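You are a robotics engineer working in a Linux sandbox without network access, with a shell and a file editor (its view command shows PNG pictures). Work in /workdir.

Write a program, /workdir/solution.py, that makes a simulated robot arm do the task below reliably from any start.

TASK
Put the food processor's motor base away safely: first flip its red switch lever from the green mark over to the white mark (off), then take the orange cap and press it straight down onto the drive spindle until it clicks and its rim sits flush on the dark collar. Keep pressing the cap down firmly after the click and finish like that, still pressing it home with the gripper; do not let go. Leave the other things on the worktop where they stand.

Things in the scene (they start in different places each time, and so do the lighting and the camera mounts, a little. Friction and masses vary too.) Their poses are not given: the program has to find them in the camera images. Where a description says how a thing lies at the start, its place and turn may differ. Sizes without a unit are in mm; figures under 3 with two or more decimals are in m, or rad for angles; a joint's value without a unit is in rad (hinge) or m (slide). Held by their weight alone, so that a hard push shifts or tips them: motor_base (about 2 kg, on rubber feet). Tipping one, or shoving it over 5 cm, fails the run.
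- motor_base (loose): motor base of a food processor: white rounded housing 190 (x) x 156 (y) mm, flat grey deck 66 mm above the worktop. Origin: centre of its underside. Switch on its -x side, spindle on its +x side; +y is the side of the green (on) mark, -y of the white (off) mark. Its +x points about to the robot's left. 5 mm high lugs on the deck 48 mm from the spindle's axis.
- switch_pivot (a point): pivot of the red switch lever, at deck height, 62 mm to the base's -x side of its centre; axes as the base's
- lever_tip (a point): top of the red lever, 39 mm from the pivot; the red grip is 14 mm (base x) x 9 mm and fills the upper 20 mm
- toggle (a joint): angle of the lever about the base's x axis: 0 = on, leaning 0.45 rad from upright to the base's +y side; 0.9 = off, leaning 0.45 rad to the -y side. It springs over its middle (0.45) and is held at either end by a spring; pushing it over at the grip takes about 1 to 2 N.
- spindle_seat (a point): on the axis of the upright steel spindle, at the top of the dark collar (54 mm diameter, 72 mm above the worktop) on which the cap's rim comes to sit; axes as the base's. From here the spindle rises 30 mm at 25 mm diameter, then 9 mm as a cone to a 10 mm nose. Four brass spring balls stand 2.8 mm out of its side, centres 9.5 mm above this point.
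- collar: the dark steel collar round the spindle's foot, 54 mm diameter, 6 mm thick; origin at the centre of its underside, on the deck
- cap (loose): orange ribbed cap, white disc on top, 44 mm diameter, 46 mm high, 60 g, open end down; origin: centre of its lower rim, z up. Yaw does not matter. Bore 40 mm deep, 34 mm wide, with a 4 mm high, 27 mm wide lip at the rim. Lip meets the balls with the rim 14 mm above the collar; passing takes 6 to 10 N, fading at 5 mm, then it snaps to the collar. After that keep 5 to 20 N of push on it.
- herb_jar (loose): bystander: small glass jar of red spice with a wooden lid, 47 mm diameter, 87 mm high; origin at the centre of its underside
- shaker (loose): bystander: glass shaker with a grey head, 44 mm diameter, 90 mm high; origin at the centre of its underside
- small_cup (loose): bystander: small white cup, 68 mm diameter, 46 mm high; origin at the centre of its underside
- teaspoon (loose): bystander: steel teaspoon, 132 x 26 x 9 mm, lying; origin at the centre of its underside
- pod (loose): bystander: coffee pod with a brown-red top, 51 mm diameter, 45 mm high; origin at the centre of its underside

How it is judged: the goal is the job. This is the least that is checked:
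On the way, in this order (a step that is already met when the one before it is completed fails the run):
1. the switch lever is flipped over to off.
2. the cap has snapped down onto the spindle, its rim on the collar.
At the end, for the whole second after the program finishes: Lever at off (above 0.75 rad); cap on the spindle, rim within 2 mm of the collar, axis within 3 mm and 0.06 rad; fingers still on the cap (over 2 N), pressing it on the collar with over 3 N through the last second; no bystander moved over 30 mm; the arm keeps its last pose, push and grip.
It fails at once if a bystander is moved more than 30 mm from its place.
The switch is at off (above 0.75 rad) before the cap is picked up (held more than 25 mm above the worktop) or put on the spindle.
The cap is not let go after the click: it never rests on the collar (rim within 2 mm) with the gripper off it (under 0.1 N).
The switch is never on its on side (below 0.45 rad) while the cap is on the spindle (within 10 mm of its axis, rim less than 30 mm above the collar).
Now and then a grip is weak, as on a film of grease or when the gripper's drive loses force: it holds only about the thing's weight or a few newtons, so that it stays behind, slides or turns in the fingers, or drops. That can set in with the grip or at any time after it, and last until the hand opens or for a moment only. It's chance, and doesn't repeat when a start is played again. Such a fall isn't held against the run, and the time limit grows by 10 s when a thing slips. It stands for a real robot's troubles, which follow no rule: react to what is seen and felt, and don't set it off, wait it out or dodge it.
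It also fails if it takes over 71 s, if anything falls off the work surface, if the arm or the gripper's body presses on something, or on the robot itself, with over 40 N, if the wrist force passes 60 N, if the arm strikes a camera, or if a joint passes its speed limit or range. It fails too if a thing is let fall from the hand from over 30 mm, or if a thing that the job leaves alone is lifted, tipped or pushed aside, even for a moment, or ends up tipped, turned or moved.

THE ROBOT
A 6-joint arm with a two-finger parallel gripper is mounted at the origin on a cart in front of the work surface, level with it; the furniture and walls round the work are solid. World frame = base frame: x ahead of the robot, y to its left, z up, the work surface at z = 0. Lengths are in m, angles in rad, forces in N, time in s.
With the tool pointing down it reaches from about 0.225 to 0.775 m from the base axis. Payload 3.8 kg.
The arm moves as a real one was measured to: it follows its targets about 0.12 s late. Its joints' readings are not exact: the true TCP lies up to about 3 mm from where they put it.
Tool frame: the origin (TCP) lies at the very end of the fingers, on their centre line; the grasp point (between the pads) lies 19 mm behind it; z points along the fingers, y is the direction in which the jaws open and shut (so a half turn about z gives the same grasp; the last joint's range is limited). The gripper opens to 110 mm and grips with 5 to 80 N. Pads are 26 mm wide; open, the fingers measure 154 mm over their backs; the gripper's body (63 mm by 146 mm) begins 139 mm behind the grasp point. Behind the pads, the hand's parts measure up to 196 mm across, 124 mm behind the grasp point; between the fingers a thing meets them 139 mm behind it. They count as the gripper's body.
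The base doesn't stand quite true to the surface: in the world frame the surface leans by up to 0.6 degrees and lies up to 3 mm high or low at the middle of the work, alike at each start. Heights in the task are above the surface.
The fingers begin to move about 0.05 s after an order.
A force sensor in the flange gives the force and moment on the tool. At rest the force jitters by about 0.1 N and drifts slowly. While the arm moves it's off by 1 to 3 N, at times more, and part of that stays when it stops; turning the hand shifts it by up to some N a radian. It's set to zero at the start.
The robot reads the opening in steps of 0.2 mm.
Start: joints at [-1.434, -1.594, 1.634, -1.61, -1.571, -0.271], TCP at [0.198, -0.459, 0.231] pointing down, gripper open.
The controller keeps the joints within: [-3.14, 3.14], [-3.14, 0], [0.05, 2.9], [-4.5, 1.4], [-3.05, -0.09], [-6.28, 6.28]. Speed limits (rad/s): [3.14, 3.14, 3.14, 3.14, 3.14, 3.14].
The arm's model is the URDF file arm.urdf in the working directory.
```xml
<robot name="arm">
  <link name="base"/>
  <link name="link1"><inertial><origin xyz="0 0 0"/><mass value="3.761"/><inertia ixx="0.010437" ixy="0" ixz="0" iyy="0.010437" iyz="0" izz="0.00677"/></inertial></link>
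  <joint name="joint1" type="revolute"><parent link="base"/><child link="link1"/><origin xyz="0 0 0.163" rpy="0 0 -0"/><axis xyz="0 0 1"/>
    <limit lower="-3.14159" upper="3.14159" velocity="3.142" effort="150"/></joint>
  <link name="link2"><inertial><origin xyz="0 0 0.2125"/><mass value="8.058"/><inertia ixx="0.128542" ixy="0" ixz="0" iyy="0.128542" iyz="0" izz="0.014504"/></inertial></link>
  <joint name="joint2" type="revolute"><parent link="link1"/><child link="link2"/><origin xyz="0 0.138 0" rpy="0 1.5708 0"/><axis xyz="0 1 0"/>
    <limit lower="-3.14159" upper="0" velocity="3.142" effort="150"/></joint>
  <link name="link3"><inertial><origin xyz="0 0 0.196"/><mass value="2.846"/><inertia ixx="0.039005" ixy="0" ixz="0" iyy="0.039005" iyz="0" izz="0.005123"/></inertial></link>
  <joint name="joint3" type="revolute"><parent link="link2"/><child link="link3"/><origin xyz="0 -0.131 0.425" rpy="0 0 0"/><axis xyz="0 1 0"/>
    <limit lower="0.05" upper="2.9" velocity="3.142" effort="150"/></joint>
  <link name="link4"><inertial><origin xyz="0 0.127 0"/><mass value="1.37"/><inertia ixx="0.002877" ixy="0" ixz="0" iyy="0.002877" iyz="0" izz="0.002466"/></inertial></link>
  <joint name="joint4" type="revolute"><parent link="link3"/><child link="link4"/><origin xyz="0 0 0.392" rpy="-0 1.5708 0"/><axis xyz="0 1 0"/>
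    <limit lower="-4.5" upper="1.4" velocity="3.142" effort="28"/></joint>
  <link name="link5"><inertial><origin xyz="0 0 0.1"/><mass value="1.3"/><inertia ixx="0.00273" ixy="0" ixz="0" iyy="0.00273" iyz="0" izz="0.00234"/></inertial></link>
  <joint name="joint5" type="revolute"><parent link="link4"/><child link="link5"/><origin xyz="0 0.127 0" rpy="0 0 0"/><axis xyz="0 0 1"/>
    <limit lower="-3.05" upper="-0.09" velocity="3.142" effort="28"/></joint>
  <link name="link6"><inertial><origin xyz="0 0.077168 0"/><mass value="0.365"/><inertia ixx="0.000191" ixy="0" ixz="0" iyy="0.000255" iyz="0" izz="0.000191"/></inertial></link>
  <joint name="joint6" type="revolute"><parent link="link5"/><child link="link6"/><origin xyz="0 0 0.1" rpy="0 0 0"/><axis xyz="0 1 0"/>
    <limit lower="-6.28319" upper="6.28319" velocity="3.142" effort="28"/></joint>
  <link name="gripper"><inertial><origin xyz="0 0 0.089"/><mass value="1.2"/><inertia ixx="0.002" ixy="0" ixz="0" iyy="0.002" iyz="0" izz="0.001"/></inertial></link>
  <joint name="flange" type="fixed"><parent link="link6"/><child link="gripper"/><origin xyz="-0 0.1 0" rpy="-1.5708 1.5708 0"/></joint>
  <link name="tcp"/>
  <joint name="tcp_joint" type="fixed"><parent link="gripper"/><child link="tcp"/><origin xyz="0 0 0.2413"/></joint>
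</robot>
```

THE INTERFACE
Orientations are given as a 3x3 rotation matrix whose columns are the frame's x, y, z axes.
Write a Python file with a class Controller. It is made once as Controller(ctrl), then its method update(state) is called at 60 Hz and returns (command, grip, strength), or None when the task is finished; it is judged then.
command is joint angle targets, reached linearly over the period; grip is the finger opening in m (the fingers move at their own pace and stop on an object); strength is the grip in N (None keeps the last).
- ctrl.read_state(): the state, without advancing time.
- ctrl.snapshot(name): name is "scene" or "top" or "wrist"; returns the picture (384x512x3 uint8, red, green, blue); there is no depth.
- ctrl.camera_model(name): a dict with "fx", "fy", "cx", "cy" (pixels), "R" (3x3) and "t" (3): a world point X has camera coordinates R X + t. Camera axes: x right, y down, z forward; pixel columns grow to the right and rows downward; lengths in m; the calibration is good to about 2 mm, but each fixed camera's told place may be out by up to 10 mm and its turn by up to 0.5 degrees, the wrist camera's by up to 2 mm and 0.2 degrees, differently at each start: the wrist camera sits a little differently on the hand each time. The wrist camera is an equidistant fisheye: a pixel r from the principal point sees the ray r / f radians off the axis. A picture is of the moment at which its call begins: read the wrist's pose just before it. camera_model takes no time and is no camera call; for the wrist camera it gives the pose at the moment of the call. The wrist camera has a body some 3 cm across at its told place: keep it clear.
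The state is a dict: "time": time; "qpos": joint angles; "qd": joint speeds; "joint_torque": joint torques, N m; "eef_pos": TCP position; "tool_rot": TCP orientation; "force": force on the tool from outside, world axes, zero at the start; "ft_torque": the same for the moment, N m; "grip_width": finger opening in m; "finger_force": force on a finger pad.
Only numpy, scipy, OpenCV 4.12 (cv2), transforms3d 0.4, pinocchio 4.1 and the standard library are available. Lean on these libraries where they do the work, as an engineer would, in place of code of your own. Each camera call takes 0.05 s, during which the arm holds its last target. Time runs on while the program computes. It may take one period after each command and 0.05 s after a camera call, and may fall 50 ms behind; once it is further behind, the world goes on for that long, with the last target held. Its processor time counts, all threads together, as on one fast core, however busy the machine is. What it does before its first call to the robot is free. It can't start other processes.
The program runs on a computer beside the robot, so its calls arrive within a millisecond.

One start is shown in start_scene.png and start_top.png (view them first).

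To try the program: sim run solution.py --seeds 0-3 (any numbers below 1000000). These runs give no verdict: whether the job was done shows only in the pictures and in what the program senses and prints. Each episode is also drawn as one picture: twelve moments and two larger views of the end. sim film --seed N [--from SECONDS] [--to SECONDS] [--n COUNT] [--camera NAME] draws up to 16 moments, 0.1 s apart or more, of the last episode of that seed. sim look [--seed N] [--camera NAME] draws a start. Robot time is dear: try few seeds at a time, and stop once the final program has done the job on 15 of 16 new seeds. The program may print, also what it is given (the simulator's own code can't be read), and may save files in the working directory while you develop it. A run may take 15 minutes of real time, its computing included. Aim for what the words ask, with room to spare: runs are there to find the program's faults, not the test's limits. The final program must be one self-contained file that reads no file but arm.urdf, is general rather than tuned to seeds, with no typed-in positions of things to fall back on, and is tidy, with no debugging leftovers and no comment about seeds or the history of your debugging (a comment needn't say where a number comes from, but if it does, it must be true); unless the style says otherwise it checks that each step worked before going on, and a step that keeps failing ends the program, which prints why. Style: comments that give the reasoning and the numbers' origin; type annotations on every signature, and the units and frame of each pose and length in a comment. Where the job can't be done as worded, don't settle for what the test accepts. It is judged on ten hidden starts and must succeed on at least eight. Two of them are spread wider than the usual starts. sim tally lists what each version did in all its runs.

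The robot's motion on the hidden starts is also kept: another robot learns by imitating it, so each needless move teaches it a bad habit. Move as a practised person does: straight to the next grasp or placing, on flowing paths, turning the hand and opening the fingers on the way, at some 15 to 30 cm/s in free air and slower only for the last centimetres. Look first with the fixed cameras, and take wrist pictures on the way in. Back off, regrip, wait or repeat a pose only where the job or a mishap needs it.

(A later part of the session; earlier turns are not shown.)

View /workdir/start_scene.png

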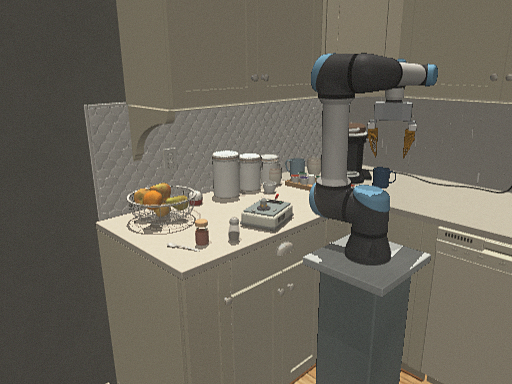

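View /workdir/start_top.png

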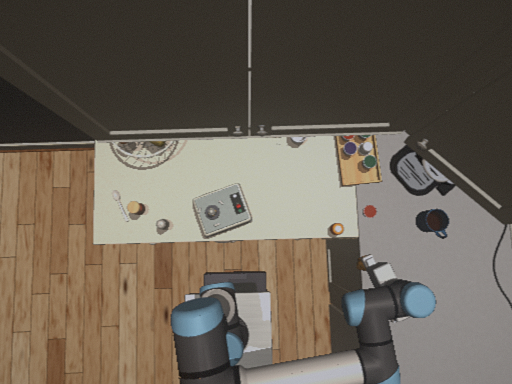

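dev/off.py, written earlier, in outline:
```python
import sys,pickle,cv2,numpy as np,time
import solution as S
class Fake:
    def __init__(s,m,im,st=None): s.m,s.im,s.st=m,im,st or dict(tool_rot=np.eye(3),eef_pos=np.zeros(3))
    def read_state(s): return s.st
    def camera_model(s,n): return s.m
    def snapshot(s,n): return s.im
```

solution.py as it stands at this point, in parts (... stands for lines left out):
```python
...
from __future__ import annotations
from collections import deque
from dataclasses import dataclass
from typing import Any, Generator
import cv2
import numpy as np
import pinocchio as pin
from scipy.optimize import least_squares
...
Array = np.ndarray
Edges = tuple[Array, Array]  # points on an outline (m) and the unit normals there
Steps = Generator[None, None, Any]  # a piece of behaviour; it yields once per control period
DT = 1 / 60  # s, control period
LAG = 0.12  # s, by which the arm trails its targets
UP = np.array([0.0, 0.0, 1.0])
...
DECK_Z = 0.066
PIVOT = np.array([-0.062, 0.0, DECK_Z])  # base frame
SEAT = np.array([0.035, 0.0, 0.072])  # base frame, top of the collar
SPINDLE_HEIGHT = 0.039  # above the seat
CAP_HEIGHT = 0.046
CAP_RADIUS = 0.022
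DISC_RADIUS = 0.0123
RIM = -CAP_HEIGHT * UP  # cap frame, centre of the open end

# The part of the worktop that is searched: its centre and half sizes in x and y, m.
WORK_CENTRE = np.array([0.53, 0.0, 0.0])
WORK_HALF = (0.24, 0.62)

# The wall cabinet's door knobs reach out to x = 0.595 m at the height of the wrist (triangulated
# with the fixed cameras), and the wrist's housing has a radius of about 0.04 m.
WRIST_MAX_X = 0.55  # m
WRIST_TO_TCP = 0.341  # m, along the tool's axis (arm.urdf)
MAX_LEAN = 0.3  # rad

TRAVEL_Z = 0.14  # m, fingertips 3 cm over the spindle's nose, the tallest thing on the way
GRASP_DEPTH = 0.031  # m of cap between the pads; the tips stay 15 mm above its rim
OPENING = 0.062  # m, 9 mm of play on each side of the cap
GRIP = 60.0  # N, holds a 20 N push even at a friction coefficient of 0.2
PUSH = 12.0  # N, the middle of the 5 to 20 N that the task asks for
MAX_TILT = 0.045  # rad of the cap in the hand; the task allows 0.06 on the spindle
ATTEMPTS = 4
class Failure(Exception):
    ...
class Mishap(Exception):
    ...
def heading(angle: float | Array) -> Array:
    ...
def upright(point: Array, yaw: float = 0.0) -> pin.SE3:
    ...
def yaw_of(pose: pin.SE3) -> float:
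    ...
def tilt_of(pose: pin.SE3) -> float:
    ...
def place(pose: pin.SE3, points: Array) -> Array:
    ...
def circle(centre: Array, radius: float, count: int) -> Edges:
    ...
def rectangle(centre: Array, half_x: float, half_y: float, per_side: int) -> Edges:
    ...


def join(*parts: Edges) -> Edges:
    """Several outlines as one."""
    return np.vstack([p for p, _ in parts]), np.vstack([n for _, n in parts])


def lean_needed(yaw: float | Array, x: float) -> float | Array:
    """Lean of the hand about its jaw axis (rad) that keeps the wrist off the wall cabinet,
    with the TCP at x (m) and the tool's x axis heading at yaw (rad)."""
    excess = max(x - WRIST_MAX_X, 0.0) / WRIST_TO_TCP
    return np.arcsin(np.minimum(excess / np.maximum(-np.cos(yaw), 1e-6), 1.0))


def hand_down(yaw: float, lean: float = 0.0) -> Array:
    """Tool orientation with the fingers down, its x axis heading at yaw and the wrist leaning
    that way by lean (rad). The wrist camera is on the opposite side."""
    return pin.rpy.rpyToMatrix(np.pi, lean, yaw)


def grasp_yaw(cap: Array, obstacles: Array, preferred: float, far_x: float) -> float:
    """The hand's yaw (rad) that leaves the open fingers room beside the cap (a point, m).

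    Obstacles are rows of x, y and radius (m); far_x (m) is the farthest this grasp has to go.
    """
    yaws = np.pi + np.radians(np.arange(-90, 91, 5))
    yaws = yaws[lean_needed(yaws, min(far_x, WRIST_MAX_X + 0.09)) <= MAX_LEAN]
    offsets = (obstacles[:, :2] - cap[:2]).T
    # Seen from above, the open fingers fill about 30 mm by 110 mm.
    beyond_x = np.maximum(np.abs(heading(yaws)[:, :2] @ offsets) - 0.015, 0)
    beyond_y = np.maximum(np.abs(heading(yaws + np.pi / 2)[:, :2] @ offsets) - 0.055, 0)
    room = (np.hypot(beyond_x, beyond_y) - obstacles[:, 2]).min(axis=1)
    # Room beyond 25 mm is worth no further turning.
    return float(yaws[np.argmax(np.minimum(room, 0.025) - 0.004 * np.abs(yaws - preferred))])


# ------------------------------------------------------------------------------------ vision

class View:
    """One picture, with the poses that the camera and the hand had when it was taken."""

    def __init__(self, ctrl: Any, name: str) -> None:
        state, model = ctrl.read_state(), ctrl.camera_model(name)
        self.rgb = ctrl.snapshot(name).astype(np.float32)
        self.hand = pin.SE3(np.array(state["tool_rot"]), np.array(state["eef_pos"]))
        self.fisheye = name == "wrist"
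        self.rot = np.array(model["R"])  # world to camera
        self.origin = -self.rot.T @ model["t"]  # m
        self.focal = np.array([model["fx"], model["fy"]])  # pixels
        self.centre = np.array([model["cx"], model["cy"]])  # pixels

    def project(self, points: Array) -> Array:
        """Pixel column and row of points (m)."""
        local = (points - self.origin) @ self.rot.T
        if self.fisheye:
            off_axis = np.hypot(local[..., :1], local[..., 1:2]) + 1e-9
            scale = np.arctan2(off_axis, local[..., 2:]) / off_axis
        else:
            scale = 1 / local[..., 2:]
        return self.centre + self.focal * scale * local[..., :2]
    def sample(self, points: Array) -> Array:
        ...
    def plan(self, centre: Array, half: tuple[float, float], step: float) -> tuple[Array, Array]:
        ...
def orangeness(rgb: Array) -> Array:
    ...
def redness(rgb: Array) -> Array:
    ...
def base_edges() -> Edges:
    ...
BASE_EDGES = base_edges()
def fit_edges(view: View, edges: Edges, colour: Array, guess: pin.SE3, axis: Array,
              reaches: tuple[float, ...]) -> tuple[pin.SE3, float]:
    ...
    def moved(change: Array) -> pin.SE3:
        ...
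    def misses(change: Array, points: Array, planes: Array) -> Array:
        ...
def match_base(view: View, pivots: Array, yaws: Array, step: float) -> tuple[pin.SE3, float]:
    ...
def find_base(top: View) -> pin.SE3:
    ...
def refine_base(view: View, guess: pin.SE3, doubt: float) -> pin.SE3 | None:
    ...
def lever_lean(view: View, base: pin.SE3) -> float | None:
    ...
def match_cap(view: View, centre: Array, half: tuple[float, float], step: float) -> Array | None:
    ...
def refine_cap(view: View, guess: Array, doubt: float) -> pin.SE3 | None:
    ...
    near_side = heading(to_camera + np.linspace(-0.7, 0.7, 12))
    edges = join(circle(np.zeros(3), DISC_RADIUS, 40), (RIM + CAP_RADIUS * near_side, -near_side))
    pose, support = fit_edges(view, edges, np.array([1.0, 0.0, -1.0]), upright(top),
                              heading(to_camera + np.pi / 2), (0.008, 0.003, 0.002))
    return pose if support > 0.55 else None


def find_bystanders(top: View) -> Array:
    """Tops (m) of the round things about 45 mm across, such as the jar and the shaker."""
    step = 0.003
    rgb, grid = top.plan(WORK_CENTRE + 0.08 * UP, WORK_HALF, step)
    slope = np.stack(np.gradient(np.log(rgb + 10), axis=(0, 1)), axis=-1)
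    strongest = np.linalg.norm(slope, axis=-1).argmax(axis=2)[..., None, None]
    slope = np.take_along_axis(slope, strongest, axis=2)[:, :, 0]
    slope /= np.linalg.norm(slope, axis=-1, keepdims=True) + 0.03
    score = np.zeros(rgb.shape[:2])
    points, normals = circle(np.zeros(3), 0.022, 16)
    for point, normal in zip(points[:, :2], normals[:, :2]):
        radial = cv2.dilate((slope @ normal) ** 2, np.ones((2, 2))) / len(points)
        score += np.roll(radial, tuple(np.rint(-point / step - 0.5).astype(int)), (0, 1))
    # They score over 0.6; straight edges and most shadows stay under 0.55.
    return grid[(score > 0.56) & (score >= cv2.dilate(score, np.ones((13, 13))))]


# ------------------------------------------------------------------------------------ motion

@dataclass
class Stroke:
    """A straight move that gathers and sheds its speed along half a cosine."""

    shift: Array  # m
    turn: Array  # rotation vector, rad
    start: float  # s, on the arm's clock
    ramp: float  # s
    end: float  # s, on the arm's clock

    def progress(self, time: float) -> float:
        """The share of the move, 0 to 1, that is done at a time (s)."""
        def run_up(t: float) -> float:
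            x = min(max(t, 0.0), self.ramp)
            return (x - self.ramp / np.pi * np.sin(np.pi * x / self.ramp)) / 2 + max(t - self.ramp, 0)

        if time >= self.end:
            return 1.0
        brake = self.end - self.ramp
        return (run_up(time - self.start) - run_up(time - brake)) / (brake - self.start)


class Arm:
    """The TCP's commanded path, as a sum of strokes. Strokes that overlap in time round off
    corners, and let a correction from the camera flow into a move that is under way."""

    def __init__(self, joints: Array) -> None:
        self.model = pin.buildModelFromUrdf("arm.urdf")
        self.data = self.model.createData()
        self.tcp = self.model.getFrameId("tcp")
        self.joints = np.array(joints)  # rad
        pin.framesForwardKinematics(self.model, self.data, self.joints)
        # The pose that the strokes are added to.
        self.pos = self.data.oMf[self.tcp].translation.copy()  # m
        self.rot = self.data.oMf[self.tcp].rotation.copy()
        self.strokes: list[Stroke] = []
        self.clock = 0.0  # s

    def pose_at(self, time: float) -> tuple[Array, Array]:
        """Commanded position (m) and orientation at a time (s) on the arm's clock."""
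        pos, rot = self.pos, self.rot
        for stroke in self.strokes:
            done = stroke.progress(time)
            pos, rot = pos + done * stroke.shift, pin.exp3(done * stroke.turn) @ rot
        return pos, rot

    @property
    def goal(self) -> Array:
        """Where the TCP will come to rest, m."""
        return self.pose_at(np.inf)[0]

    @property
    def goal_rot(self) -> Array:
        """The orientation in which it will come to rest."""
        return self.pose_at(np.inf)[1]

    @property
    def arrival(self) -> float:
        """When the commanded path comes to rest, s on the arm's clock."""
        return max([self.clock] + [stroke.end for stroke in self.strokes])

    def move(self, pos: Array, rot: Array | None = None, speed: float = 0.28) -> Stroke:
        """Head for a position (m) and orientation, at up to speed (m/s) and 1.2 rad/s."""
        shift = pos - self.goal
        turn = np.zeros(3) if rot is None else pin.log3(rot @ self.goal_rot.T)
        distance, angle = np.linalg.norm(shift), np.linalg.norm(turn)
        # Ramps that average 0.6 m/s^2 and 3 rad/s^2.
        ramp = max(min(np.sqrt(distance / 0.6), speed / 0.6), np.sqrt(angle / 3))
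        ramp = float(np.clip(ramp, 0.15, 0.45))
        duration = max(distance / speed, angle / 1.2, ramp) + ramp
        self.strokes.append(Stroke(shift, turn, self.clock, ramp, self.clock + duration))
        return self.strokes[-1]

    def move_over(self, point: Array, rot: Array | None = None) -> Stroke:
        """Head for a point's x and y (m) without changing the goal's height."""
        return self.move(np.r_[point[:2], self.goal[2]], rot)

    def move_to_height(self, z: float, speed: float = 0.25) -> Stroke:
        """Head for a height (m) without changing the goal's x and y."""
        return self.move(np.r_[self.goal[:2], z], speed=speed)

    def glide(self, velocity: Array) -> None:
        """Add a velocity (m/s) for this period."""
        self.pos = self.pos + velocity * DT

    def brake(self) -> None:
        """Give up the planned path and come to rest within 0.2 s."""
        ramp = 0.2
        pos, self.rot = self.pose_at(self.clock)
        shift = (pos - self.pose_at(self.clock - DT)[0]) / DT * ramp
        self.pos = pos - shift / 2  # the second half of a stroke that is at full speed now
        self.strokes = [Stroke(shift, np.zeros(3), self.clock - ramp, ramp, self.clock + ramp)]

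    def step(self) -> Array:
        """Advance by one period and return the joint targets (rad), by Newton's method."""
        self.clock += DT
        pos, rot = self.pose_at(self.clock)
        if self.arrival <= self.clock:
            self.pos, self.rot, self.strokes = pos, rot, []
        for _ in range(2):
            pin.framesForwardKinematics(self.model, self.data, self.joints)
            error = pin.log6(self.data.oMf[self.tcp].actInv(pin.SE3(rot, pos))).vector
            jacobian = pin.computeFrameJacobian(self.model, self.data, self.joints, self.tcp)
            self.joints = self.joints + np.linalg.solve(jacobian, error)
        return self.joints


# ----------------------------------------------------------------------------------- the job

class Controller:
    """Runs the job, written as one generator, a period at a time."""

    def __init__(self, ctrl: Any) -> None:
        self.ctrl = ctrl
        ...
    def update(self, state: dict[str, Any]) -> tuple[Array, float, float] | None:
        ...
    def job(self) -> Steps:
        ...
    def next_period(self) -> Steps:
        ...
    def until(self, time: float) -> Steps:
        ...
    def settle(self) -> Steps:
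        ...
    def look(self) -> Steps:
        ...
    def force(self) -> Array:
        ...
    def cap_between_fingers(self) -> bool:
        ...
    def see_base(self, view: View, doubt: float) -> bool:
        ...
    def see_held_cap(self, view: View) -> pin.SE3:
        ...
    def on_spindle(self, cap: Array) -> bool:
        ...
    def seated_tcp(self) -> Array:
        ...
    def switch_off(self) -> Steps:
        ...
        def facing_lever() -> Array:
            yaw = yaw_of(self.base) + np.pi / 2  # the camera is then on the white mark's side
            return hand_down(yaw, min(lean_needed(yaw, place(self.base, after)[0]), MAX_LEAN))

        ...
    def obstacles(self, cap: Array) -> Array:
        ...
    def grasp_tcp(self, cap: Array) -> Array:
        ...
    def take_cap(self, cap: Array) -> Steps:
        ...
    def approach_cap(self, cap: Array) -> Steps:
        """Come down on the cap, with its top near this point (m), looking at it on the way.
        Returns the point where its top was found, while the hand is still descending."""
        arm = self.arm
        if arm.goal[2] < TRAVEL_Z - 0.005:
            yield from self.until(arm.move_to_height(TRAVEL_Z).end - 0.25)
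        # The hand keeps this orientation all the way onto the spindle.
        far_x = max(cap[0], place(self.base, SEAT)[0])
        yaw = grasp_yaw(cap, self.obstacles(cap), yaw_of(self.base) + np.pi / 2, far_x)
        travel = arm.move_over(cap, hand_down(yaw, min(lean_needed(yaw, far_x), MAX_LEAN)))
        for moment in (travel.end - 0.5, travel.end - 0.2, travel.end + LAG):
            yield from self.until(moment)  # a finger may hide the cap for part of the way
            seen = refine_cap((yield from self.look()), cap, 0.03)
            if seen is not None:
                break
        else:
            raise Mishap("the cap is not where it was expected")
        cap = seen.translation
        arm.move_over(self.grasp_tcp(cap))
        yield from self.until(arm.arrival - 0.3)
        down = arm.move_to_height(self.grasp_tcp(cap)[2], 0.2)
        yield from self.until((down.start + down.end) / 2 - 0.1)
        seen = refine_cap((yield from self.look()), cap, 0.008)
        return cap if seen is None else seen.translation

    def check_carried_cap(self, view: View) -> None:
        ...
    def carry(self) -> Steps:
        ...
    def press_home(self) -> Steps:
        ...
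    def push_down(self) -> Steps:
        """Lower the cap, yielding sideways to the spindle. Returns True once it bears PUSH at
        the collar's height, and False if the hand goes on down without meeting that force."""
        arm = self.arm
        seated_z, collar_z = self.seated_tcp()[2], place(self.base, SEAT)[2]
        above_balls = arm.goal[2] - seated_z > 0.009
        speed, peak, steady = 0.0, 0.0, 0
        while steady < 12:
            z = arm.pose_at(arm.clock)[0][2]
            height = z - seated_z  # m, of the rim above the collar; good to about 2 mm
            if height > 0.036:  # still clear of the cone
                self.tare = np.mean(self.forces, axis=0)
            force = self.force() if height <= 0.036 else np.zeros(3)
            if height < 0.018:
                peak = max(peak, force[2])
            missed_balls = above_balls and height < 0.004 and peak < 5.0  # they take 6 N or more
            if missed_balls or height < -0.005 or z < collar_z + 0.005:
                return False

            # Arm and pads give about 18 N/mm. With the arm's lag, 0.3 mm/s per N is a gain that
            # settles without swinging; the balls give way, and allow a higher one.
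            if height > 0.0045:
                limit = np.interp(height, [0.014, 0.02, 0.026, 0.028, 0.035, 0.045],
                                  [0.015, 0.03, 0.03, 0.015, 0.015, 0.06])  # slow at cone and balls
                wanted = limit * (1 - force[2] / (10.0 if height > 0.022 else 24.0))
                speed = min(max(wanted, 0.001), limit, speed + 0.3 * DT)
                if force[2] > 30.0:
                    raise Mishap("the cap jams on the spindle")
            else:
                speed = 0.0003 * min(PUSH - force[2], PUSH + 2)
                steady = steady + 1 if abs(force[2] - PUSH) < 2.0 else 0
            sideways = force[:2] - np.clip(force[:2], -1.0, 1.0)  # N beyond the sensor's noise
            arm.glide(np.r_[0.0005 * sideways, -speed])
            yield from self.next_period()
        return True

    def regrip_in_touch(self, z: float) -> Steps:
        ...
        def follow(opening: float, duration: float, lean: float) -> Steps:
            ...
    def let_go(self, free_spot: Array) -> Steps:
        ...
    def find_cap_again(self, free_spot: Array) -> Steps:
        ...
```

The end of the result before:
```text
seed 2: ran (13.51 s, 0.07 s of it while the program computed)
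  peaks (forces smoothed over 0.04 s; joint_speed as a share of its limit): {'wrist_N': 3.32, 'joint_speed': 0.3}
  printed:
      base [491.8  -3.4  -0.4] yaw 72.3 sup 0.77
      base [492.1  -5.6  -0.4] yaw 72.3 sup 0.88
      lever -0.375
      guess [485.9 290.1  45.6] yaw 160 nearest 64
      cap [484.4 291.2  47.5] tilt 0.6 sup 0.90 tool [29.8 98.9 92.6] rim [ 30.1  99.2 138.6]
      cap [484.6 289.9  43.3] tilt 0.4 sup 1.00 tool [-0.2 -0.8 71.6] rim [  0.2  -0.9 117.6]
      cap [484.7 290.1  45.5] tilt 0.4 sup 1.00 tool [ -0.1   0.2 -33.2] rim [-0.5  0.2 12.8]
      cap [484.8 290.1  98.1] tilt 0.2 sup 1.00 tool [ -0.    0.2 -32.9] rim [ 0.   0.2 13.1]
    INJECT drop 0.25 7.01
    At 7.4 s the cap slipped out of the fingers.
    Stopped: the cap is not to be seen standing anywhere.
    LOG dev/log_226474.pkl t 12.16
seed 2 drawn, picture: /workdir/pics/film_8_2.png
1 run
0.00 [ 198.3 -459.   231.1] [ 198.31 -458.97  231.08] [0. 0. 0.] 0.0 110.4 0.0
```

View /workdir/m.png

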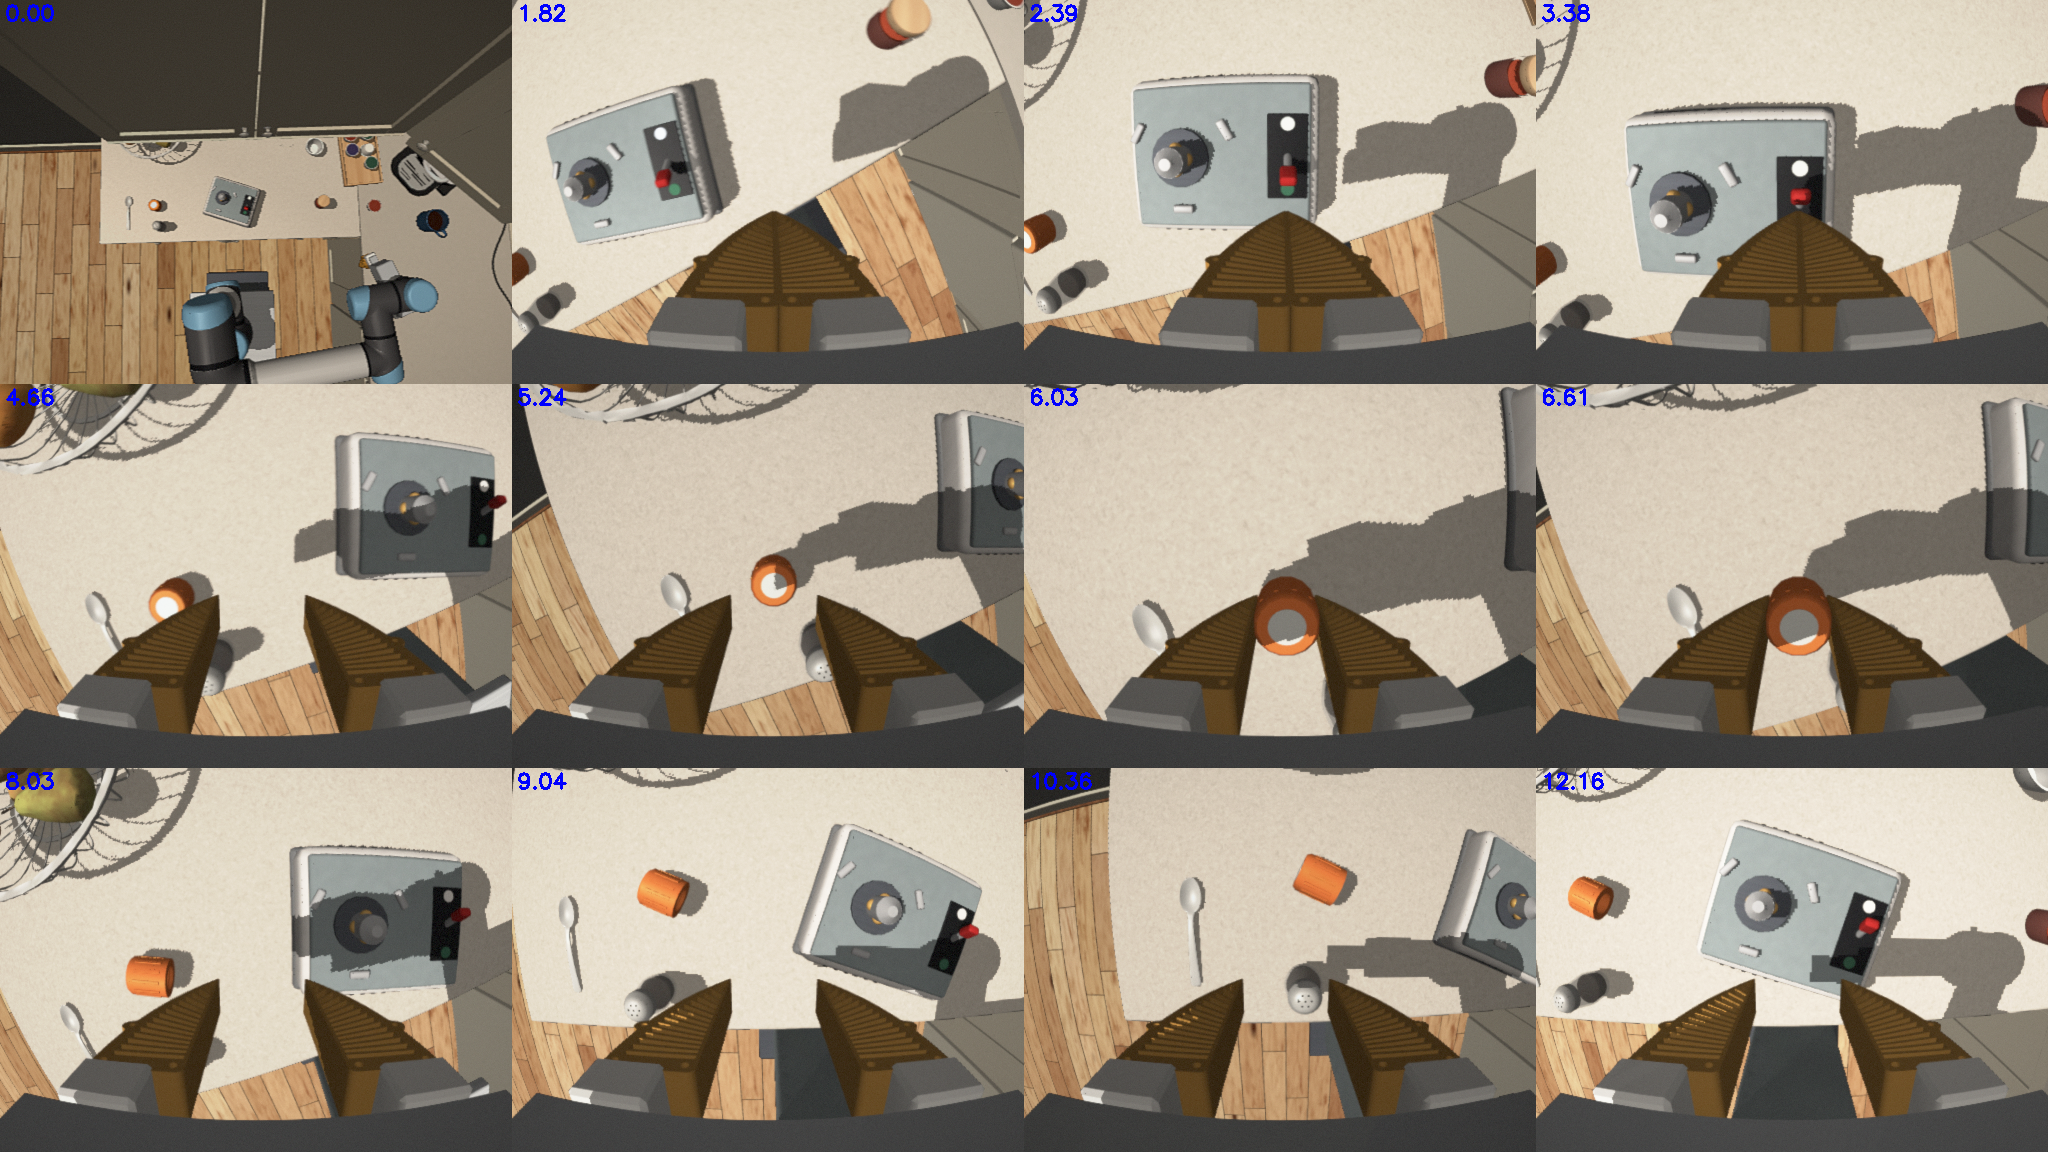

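```bash
cd /workdir; python3 - <<'E'
s=open('solution.py').read()
def rep(a,b):
    global s
    assert s.count(a)==1,a
    s=s.replace(a,b)

# ---------------- geometry
a=s.index('def lean_needed('); b=s.index('# ------------------------------------------------------------------------------------ vision')
s=s[:a]+'''def lean_needed(yaw: float | Array, x: float) -> float | Array:
    """Lean of the hand (rad, see hand_rotation) that keeps the wrist off the wall cabinet,
    with the TCP at x (m) and the hand at this yaw (rad)."""
    excess = max(x - WRIST_MAX_X, 0.0) / WRIST_TO_TCP
    return np.arcsin(np.minimum(excess / np.maximum(-np.cos(yaw), 1e-6), 1.0))


def hand_rotation(yaw: float, lean: float) -> Array:
    """Tool orientation with the fingers down, its x axis heading at yaw and the wrist leaning
    that way by lean (rad). The wrist camera is on the opposite side."""
    return pin.rpy.rpyToMatrix(np.pi, lean, yaw)


def finger_room(point: Array, yaws: Array, obstacles: Array) -> Array:
    """For each yaw (rad), the gap (m) between the open fingers at a point (m) and the nearest
    obstacle (rows of x, y and radius, m). From above the fingers fill about 30 mm by 110 mm."""
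    offsets = (obstacles[:, :2] - point[:2]).T
    beyond_x = np.maximum(np.abs(heading(yaws)[:, :2] @ offsets) - 0.015, 0)
    beyond_y = np.maximum(np.abs(heading(yaws + np.pi / 2)[:, :2] @ offsets) - 0.055, 0)
    return (np.hypot(beyond_x, beyond_y) - obstacles[:, 2]).min(axis=1)


def grasp_attitude(cap: Array, obstacles: Array, preferred: float, far_x: float) -> Array:
    """Yaw and lean (rad) for gripping a cap at this point (m): the yaw nearest the preferred
    one that gives the fingers room, and lets the TCP go out as far as far_x (m)."""
    if lean_needed(np.pi, far_x) > MAX_LEAN:
        raise Failure("the cap cannot be handled this far under the wall cabinet")
    yaws = np.pi + np.radians(np.arange(-90, 91, 5))
    yaws = yaws[lean_needed(yaws, far_x) <= MAX_LEAN]
    room = np.minimum(finger_room(cap, yaws, obstacles), 0.025)  # more is worth no turning
    yaw = yaws[np.argmax(room - 0.004 * np.abs(yaws - preferred))]
    return np.array([yaw, lean_needed(yaw, far_x)])


def clear_spot(obstacles: Array) -> tuple[Array, float]:
    """The point (m) near the worktop's front edge where a hand leaning out over that edge is
    farthest from the obstacles (rows of x, y and radius, m), and the yaw (rad) to lean towards.
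    It leans 45 degrees away from the robot's centre line, which keeps it off the arm itself."""
    sideways = np.linspace(0.14, 0.32, 10)
    spots = np.array([[FRONT_EDGE_X + 0.06, y, 0.0] for y in np.r_[sideways, -sideways]])
    yaws = np.pi - np.sign(spots[:, 1]) * np.pi / 4
    under_hand = spots[:, None] + np.linspace(0, 0.12, 5)[:, None] * heading(yaws)[:, None]
    gaps = np.linalg.norm(under_hand[:, :, None, :2] - obstacles[:, :2], axis=-1) - obstacles[:, 2]
    best = gaps.min(axis=(1, 2)).argmax()
    return spots[best], float(yaws[best])


'''+s[b:]
rep('''WORK_HALF = (0.24, 0.62)
''','''WORK_HALF = (0.24, 0.62)
FRONT_EDGE_X = 0.355  # m, the worktop's edge, from the top camera
''')
rep('''def find_bystanders(''','''def fit_silhouette(view: View, outline: Array, lying: bool, azimuth: float) -> tuple[pin.SE3, float]:
    """Fit the cap, lying with its axis near an azimuth (rad) or upside down, to an outline
    (m) mapped on the level plane through its middle. Returns its pose and the misfit (m)."""
    middle = outline.mean(axis=0)
    hull = np.vstack([circle(z * UP, r, 24)[0] for z, r in
                      ((0.0, CAP_RADIUS - 0.003), (-0.004, CAP_RADIUS), (-CAP_HEIGHT, CAP_RADIUS))])
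    directions = heading(np.radians(np.arange(0, 360, 15))).T

    def pose(change: Array) -> pin.SE3:
        turn = pin.rpy.rpyToMatrix(0.0, np.pi / 2 if lying else np.pi, azimuth + change[2])
        return pin.SE3(turn, middle + np.r_[change[:2], 0.0] - turn @ RIM / 2)

    def misses(change: Array) -> Array:
        # Convex shapes agree if they reach equally far in every direction.
        rays = place(pose(change), hull) - view.origin
        mapped = view.origin + rays * (middle[2] - view.origin[2]) / rays[:, 2:]
        return 1000 * ((mapped @ directions).max(axis=0) - (outline @ directions).max(axis=0))

    fit = least_squares(misses, np.zeros(3), x_scale=[0.001, 0.001, 0.05], max_nfev=12)
    return pose(fit.x), float(np.sqrt(np.mean(fit.fun ** 2)) / 1000)


def find_fallen_cap(view: View, floors: tuple[float, ...]) -> pin.SE3 | None:
    """Pose of a cap that lies or stands upside down on one of these floors (heights, m)."""
    fits = []
    for floor in floors:
        rgb, grid = view.plan(np.r_[view.origin[:2], floor + CAP_RADIUS], (0.25, 0.3), 0.001)
        # The cap's hue is about 11 of 180, the fingers' 18 and the lever's 1.
        mask = cv2.inRange(cv2.cvtColor(rgb.astype(np.uint8), cv2.COLOR_RGB2HSV),
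                           (7, 135, 40), (15, 255, 255))
        mask[grid[..., 0] < FRONT_EDGE_X - 0.02] = 0  # the wooden floor is orange too
        mask = cv2.morphologyEx(mask, cv2.MORPH_OPEN, np.ones((3, 3)))
        for contour in cv2.findContours(mask, cv2.RETR_EXTERNAL, cv2.CHAIN_APPROX_NONE)[0]:
            if 1200 < cv2.contourArea(cv2.convexHull(contour)) < 4000:  # mm^2
                outline = grid[contour[:, 0, 1], contour[:, 0, 0]]
                fits += [fit_silhouette(view, outline, True, a) for a in np.arange(8) * np.pi / 4]
                fits.append(fit_silhouette(view, outline, False, 0.0))
    cap, misfit = min(fits, key=lambda fit: fit[1], default=(None, np.inf))
    if misfit > 0.002:
        return None
    if tilt_of(cap) < 0.75 * np.pi:
        # Its two ends have much the same outline; only the top has a pale middle.
        reversed_cap = cap * pin.SE3(np.diag([1.0, -1.0, -1.0]), RIM)
        near, far = sorted((cap, reversed_cap),
                           key=lambda end: np.linalg.norm(end.translation - view.origin))
        middle = circle(np.zeros(3), DISC_RADIUS / 3, 12)[0]
        pale = np.percentile(orangeness(view.sample(place(near, middle)[None])), 30) < 0.25
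        cap = near if pale else far
    return cap


def find_bystanders(''')

# ---------------- motion
a=s.index('@dataclass'); b=s.index('    def progress(')
s=s[:a]+'''@dataclass
class Stroke:
    """A straight move that gathers and sheds its speed along half a cosine."""

    shift: Array  # of the hand's x, y, z (m), yaw and lean (rad)
    start: float  # s, on the arm's clock
    ramp: float  # s
    end: float  # s, on the arm's clock

'''+s[b:]
a=s.index('class Arm:'); b=s.index('# ----------------------------------------------------------------------------------- the job')
s=s[:a]+'''class Arm:
    """The hand's commanded path, as a sum of strokes. Strokes that overlap in time round off
    corners, and let a correction from the camera flow into a move that is under way.

    A pose here is the TCP's x, y, z (m) and its attitude: yaw and lean (rad, see hand_rotation).
    Yaws are kept between 0 and 2 pi, so the last joint cannot wind up.
    """

    def __init__(self, joints: Array) -> None:
        self.model = pin.buildModelFromUrdf("arm.urdf")
        self.data = self.model.createData()
        self.tcp = self.model.getFrameId("tcp")
        self.joints = np.array(joints)  # rad
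        pin.framesForwardKinematics(self.model, self.data, self.joints)
        start = self.data.oMf[self.tcp]
        self.origin = np.r_[start.translation, yaw_of(start), 0.0]  # the pose the strokes add to
        self.strokes: list[Stroke] = []
        self.clock = 0.0  # s

    def pose_at(self, time: float) -> Array:
        """The commanded pose at a time (s) on the arm's clock."""
        return self.origin + sum(stroke.progress(time) * stroke.shift for stroke in self.strokes)

    @property
    def goal(self) -> Array:
        """Where the TCP will come to rest, m."""
        return self.pose_at(np.inf)[:3]

    @property
    def goal_rot(self) -> Array:
        """The orientation in which it will come to rest."""
        return hand_rotation(*self.pose_at(np.inf)[3:])

    @property
    def arrival(self) -> float:
        """When the commanded path comes to rest, s on the arm's clock."""
        return max([self.clock] + [stroke.end for stroke in self.strokes])

    def move(self, pos: Array, attitude: Array | None = None, speed: float = 0.28) -> Stroke:
        """Head for a position (m) and an attitude (rad), at up to speed (m/s) and 1 rad/s."""
        goal = self.pose_at(np.inf)
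        shift = np.r_[pos, goal[3:] if attitude is None else attitude] - goal
        distance, angle = np.linalg.norm(shift[:3]), np.linalg.norm(shift[3:])
        # Ramps that average 0.6 m/s^2 and 3 rad/s^2.
        ramp = max(min(np.sqrt(distance / 0.6), speed / 0.6), np.sqrt(angle / 3))
        ramp = float(np.clip(ramp, 0.15, 0.45))
        duration = max(distance / speed, angle / 1.0, ramp) + ramp
        self.strokes.append(Stroke(shift, self.clock, ramp, self.clock + duration))
        return self.strokes[-1]

    def move_over(self, point: Array, attitude: Array | None = None) -> Stroke:
        """Head for a point's x and y (m) and an attitude (rad), keeping the goal's height."""
        return self.move(np.r_[point[:2], self.goal[2]], attitude)

    def move_to_height(self, z: float, speed: float = 0.25) -> Stroke:
        """Head for a height (m) at up to speed (m/s), keeping the goal's x and y."""
        return self.move(np.r_[self.goal[:2], z], speed=speed)

    def glide(self, velocity: Array) -> None:
        """Add a velocity (m/s) for this period."""
        self.origin[:3] += velocity * DT

    def brake(self) -> None:
        """Give up the planned path and come to rest within 0.2 s."""
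        ramp = 0.2
        now = self.pose_at(self.clock)
        shift = (now - self.pose_at(self.clock - DT)) / DT * ramp
        self.origin = now - shift / 2  # the second half of a stroke that is at full speed now
        self.strokes = [Stroke(shift, self.clock - ramp, ramp, self.clock + ramp)]

    def step(self) -> Array:
        """Advance by one period and return the joint targets (rad), by Newton's method."""
        self.clock += DT
        pose = self.pose_at(self.clock)
        if self.arrival <= self.clock:
            self.origin, self.strokes = pose, []
        target = pin.SE3(hand_rotation(*pose[3:]), pose[:3])
        for _ in range(2):
            pin.framesForwardKinematics(self.model, self.data, self.joints)
            error = pin.log6(self.data.oMf[self.tcp].actInv(target)).vector
            jacobian = pin.computeFrameJacobian(self.model, self.data, self.joints, self.tcp)
            self.joints = self.joints + np.linalg.solve(jacobian, error)
        return self.joints


'''+s[b:]
rep("return hand_down(yaw, min(lean_needed(yaw, place(self.base, after)[0]), MAX_LEAN))","return np.array([yaw, min(lean_needed(yaw, place(self.base, after)[0]), MAX_LEAN)])")
rep('''        yaw = grasp_yaw(cap, self.obstacles(cap), yaw_of(self.base) + np.pi / 2, far_x)
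        travel = arm.move_over(cap, hand_down(yaw, min(lean_needed(yaw, far_x), MAX_LEAN)))
''','''        attitude = grasp_attitude(cap, self.obstacles(cap), yaw_of(self.base) + np.pi / 2, far_x)
        travel = arm.move_over(cap, attitude)
''')
rep("z = arm.pose_at(arm.clock)[0][2]","z = arm.pose_at(arm.clock)[2]")
open('solution.py','w').write(s)
E
cat > dev/off3.py <<'E'
import sys;sys.path.insert(0,'dev')
from off import *
from solution import *
np.set_printoptions(suppress=True,precision=3,linewidth=200)
P,L=pickle.load(open('dev/log_226474.pkl','rb'))
fs=S.fit_silhouette;R=[]
def f(*a):
    r=fs(*a);R.append((round(r[1]*1e3,2),a[2],round(a[1][0,2],3),round(np.degrees(np.arctan2(*r[0].rotation[1::-1,2])))));return r
S.fit_silhouette=f
for st,m,im,n in P[1:]:
    v=View(Fake(m,im,st),n);R.clear();t=time.time();c=find_fallen_cap(v,(0,.066));t=time.time()-t
    print(round(st['time'],1),round(t,2),c is not None and (place(c,RIM/2),c.rotation[:,2]),sorted(R)[:7])
for y in (.14,.32,-.14,-.32):
    A=Arm(P[0][0]['qpos']);A.move(np.array([.415,y,.14]),np.array([np.pi,0]))
    while A.strokes:A.step()
    A.move(np.array([.415,y,.025]),np.array([np.pi-np.sign(y)*np.pi/4,1.2]));v=0
    while A.strokes:q=A.joints;v=max(v,abs(A.step()-q).max()*60)
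    print(y,'q',A.joints,'vmax %.2f'%v);print('   ',*[A.data.oMi[j].translation for j in (3,4,5,6)])
E
OMP_NUM_THREADS=1 python3 dev/off3.py
```

```text
1.8 0.1 False []
2.4 0.1 False [(12.32, True, np.float64(0.088), -180), (12.32, True, np.float64(0.088), -180), (12.32, True, np.float64(0.088), 0), (12.33, True, np.float64(0.088), -180), (12.33, True, np.float64(0.088), 0), (12.33, True, np.float64(0.088), 0), (14.97, True, np.float64(0.088), 90)]
3.4 0.07 False []
4.7 0.17 False [(2.78, False, np.float64(0.022), 8), (4.66, True, np.float64(0.022), 105), (4.66, True, np.float64(0.022), 105), (4.74, True, np.float64(0.022), -75), (4.74, True, np.float64(0.022), -75), (4.89, True, np.float64(0.088), 165), (4.89, True, np.float64(0.088), 165)]
5.2 0.09 (array([0.486, 0.29 , 0.022]), array([ 0.,  0., -1.])) [(1.18, False, np.float64(0.022), 8), (5.08, True, np.float64(0.022), 96), (5.11, True, np.float64(0.022), -128), (5.13, True, np.float64(0.022), -87), (5.13, True, np.float64(0.022), -38), (5.13, True, np.float64(0.022), 140), (5.15, True, np.float64(0.022), -175)]
6.0 0.09 (array([0.486, 0.29 , 0.022]), array([ 0., -0., -1.])) [(0.8, False, np.float64(0.022), -7), (3.94, True, np.float64(0.022), -176), (3.95, True, np.float64(0.022), 2), (3.95, True, np.float64(0.022), 96), (4.05, True, np.float64(0.022), -84), (4.05, True, np.float64(0.022), 146), (4.06, True, np.float64(0.022), -34)]
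6.6 0.12 False [(2.5, False, np.float64(0.088), -7), (3.95, True, np.float64(0.022), 3), (4.01, True, np.float64(0.022), -34), (4.15, True, np.float64(0.022), -176), (4.24, True, np.float64(0.022), 145), (4.94, True, np.float64(0.022), 98), (4.97, True, np.float64(0.022), -82)]
8.0 0.13 (array([0.52 , 0.253, 0.022]), array([0.419, 0.908, 0.   ])) [(1.08, True, np.float64(0.022), 65), (1.08, True, np.float64(0.022), 65), (1.36, True, np.float64(0.022), -115), (1.36, True, np.float64(0.022), -115), (3.16, False, np.float64(0.022), 0), (3.29, True, np.float64(0.022), 147), (3.3, True, np.float64(0.022), -33)]
9.0 0.13 (array([0.52 , 0.253, 0.022]), array([0.402, 0.916, 0.   ])) [(1.09, True, np.float64(0.022), 66), (1.09, True, np.float64(0.022), 66), (1.33, True, np.float64(0.022), -114), (1.33, True, np.float64(0.022), -114), (2.72, True, np.float64(0.022), -32), (2.74, False, np.float64(0.022), 30), (2.8, True, np.float64(0.022), 148)]
10.4 0.11 (array([0.522, 0.252, 0.022]), array([-0.407, -0.913, -0.   ])) [(0.98, True, np.float64(0.022), 66), (0.98, True, np.float64(0.022), 66), (1.17, True, np.float64(0.022), -114), (1.17, True, np.float64(0.022), -114), (1.66, True, np.float64(0.022), 156), (1.66, True, np.float64(0.022), 156), (1.76, True, np.float64(0.022), -24)]
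12.2 0.11 (array([0.518, 0.253, 0.022]), array([0.41 , 0.912, 0.   ])) [(1.23, True, np.float64(0.022), 66), (1.23, True, np.float64(0.022), 66), (1.36, True, np.float64(0.022), -114), (1.36, True, np.float64(0.022), -114), (2.45, False, np.float64(0.022), -8), (4.11, True, np.float64(0.022), 144), (4.16, True, np.float64(0.022), -36)]
0.14 q [ 0.759 -1.03   2.42  -3.028 -2.77   1.498] vmax 1.43
    [0.154 0.156 0.527] [0.205 0.204 0.142] [0.118 0.296 0.142] [0.19  0.365 0.149]
0.32 q [ 1.001 -0.966  1.903 -2.005 -2.715  2.114] vmax 1.76
    [0.124 0.207 0.513] [0.25  0.403 0.197] [0.143 0.471 0.197] [0.19  0.545 0.149]
-0.14 q [-1.422 -1.258  2.283 -1.604 -0.724 -2.686] vmax 1.72
    [ 0.026 -0.128  0.567] [ 0.056 -0.33   0.232] [ 0.182 -0.311  0.232] [ 0.19  -0.365  0.149]
-0.32 q [-1.47  -0.98   1.783 -1.355 -0.764 -2.723] vmax 1.42
    [ 0.031 -0.235  0.516] [ 0.058 -0.506  0.234] [ 0.185 -0.493  0.234] [ 0.19  -0.545  0.149]
```

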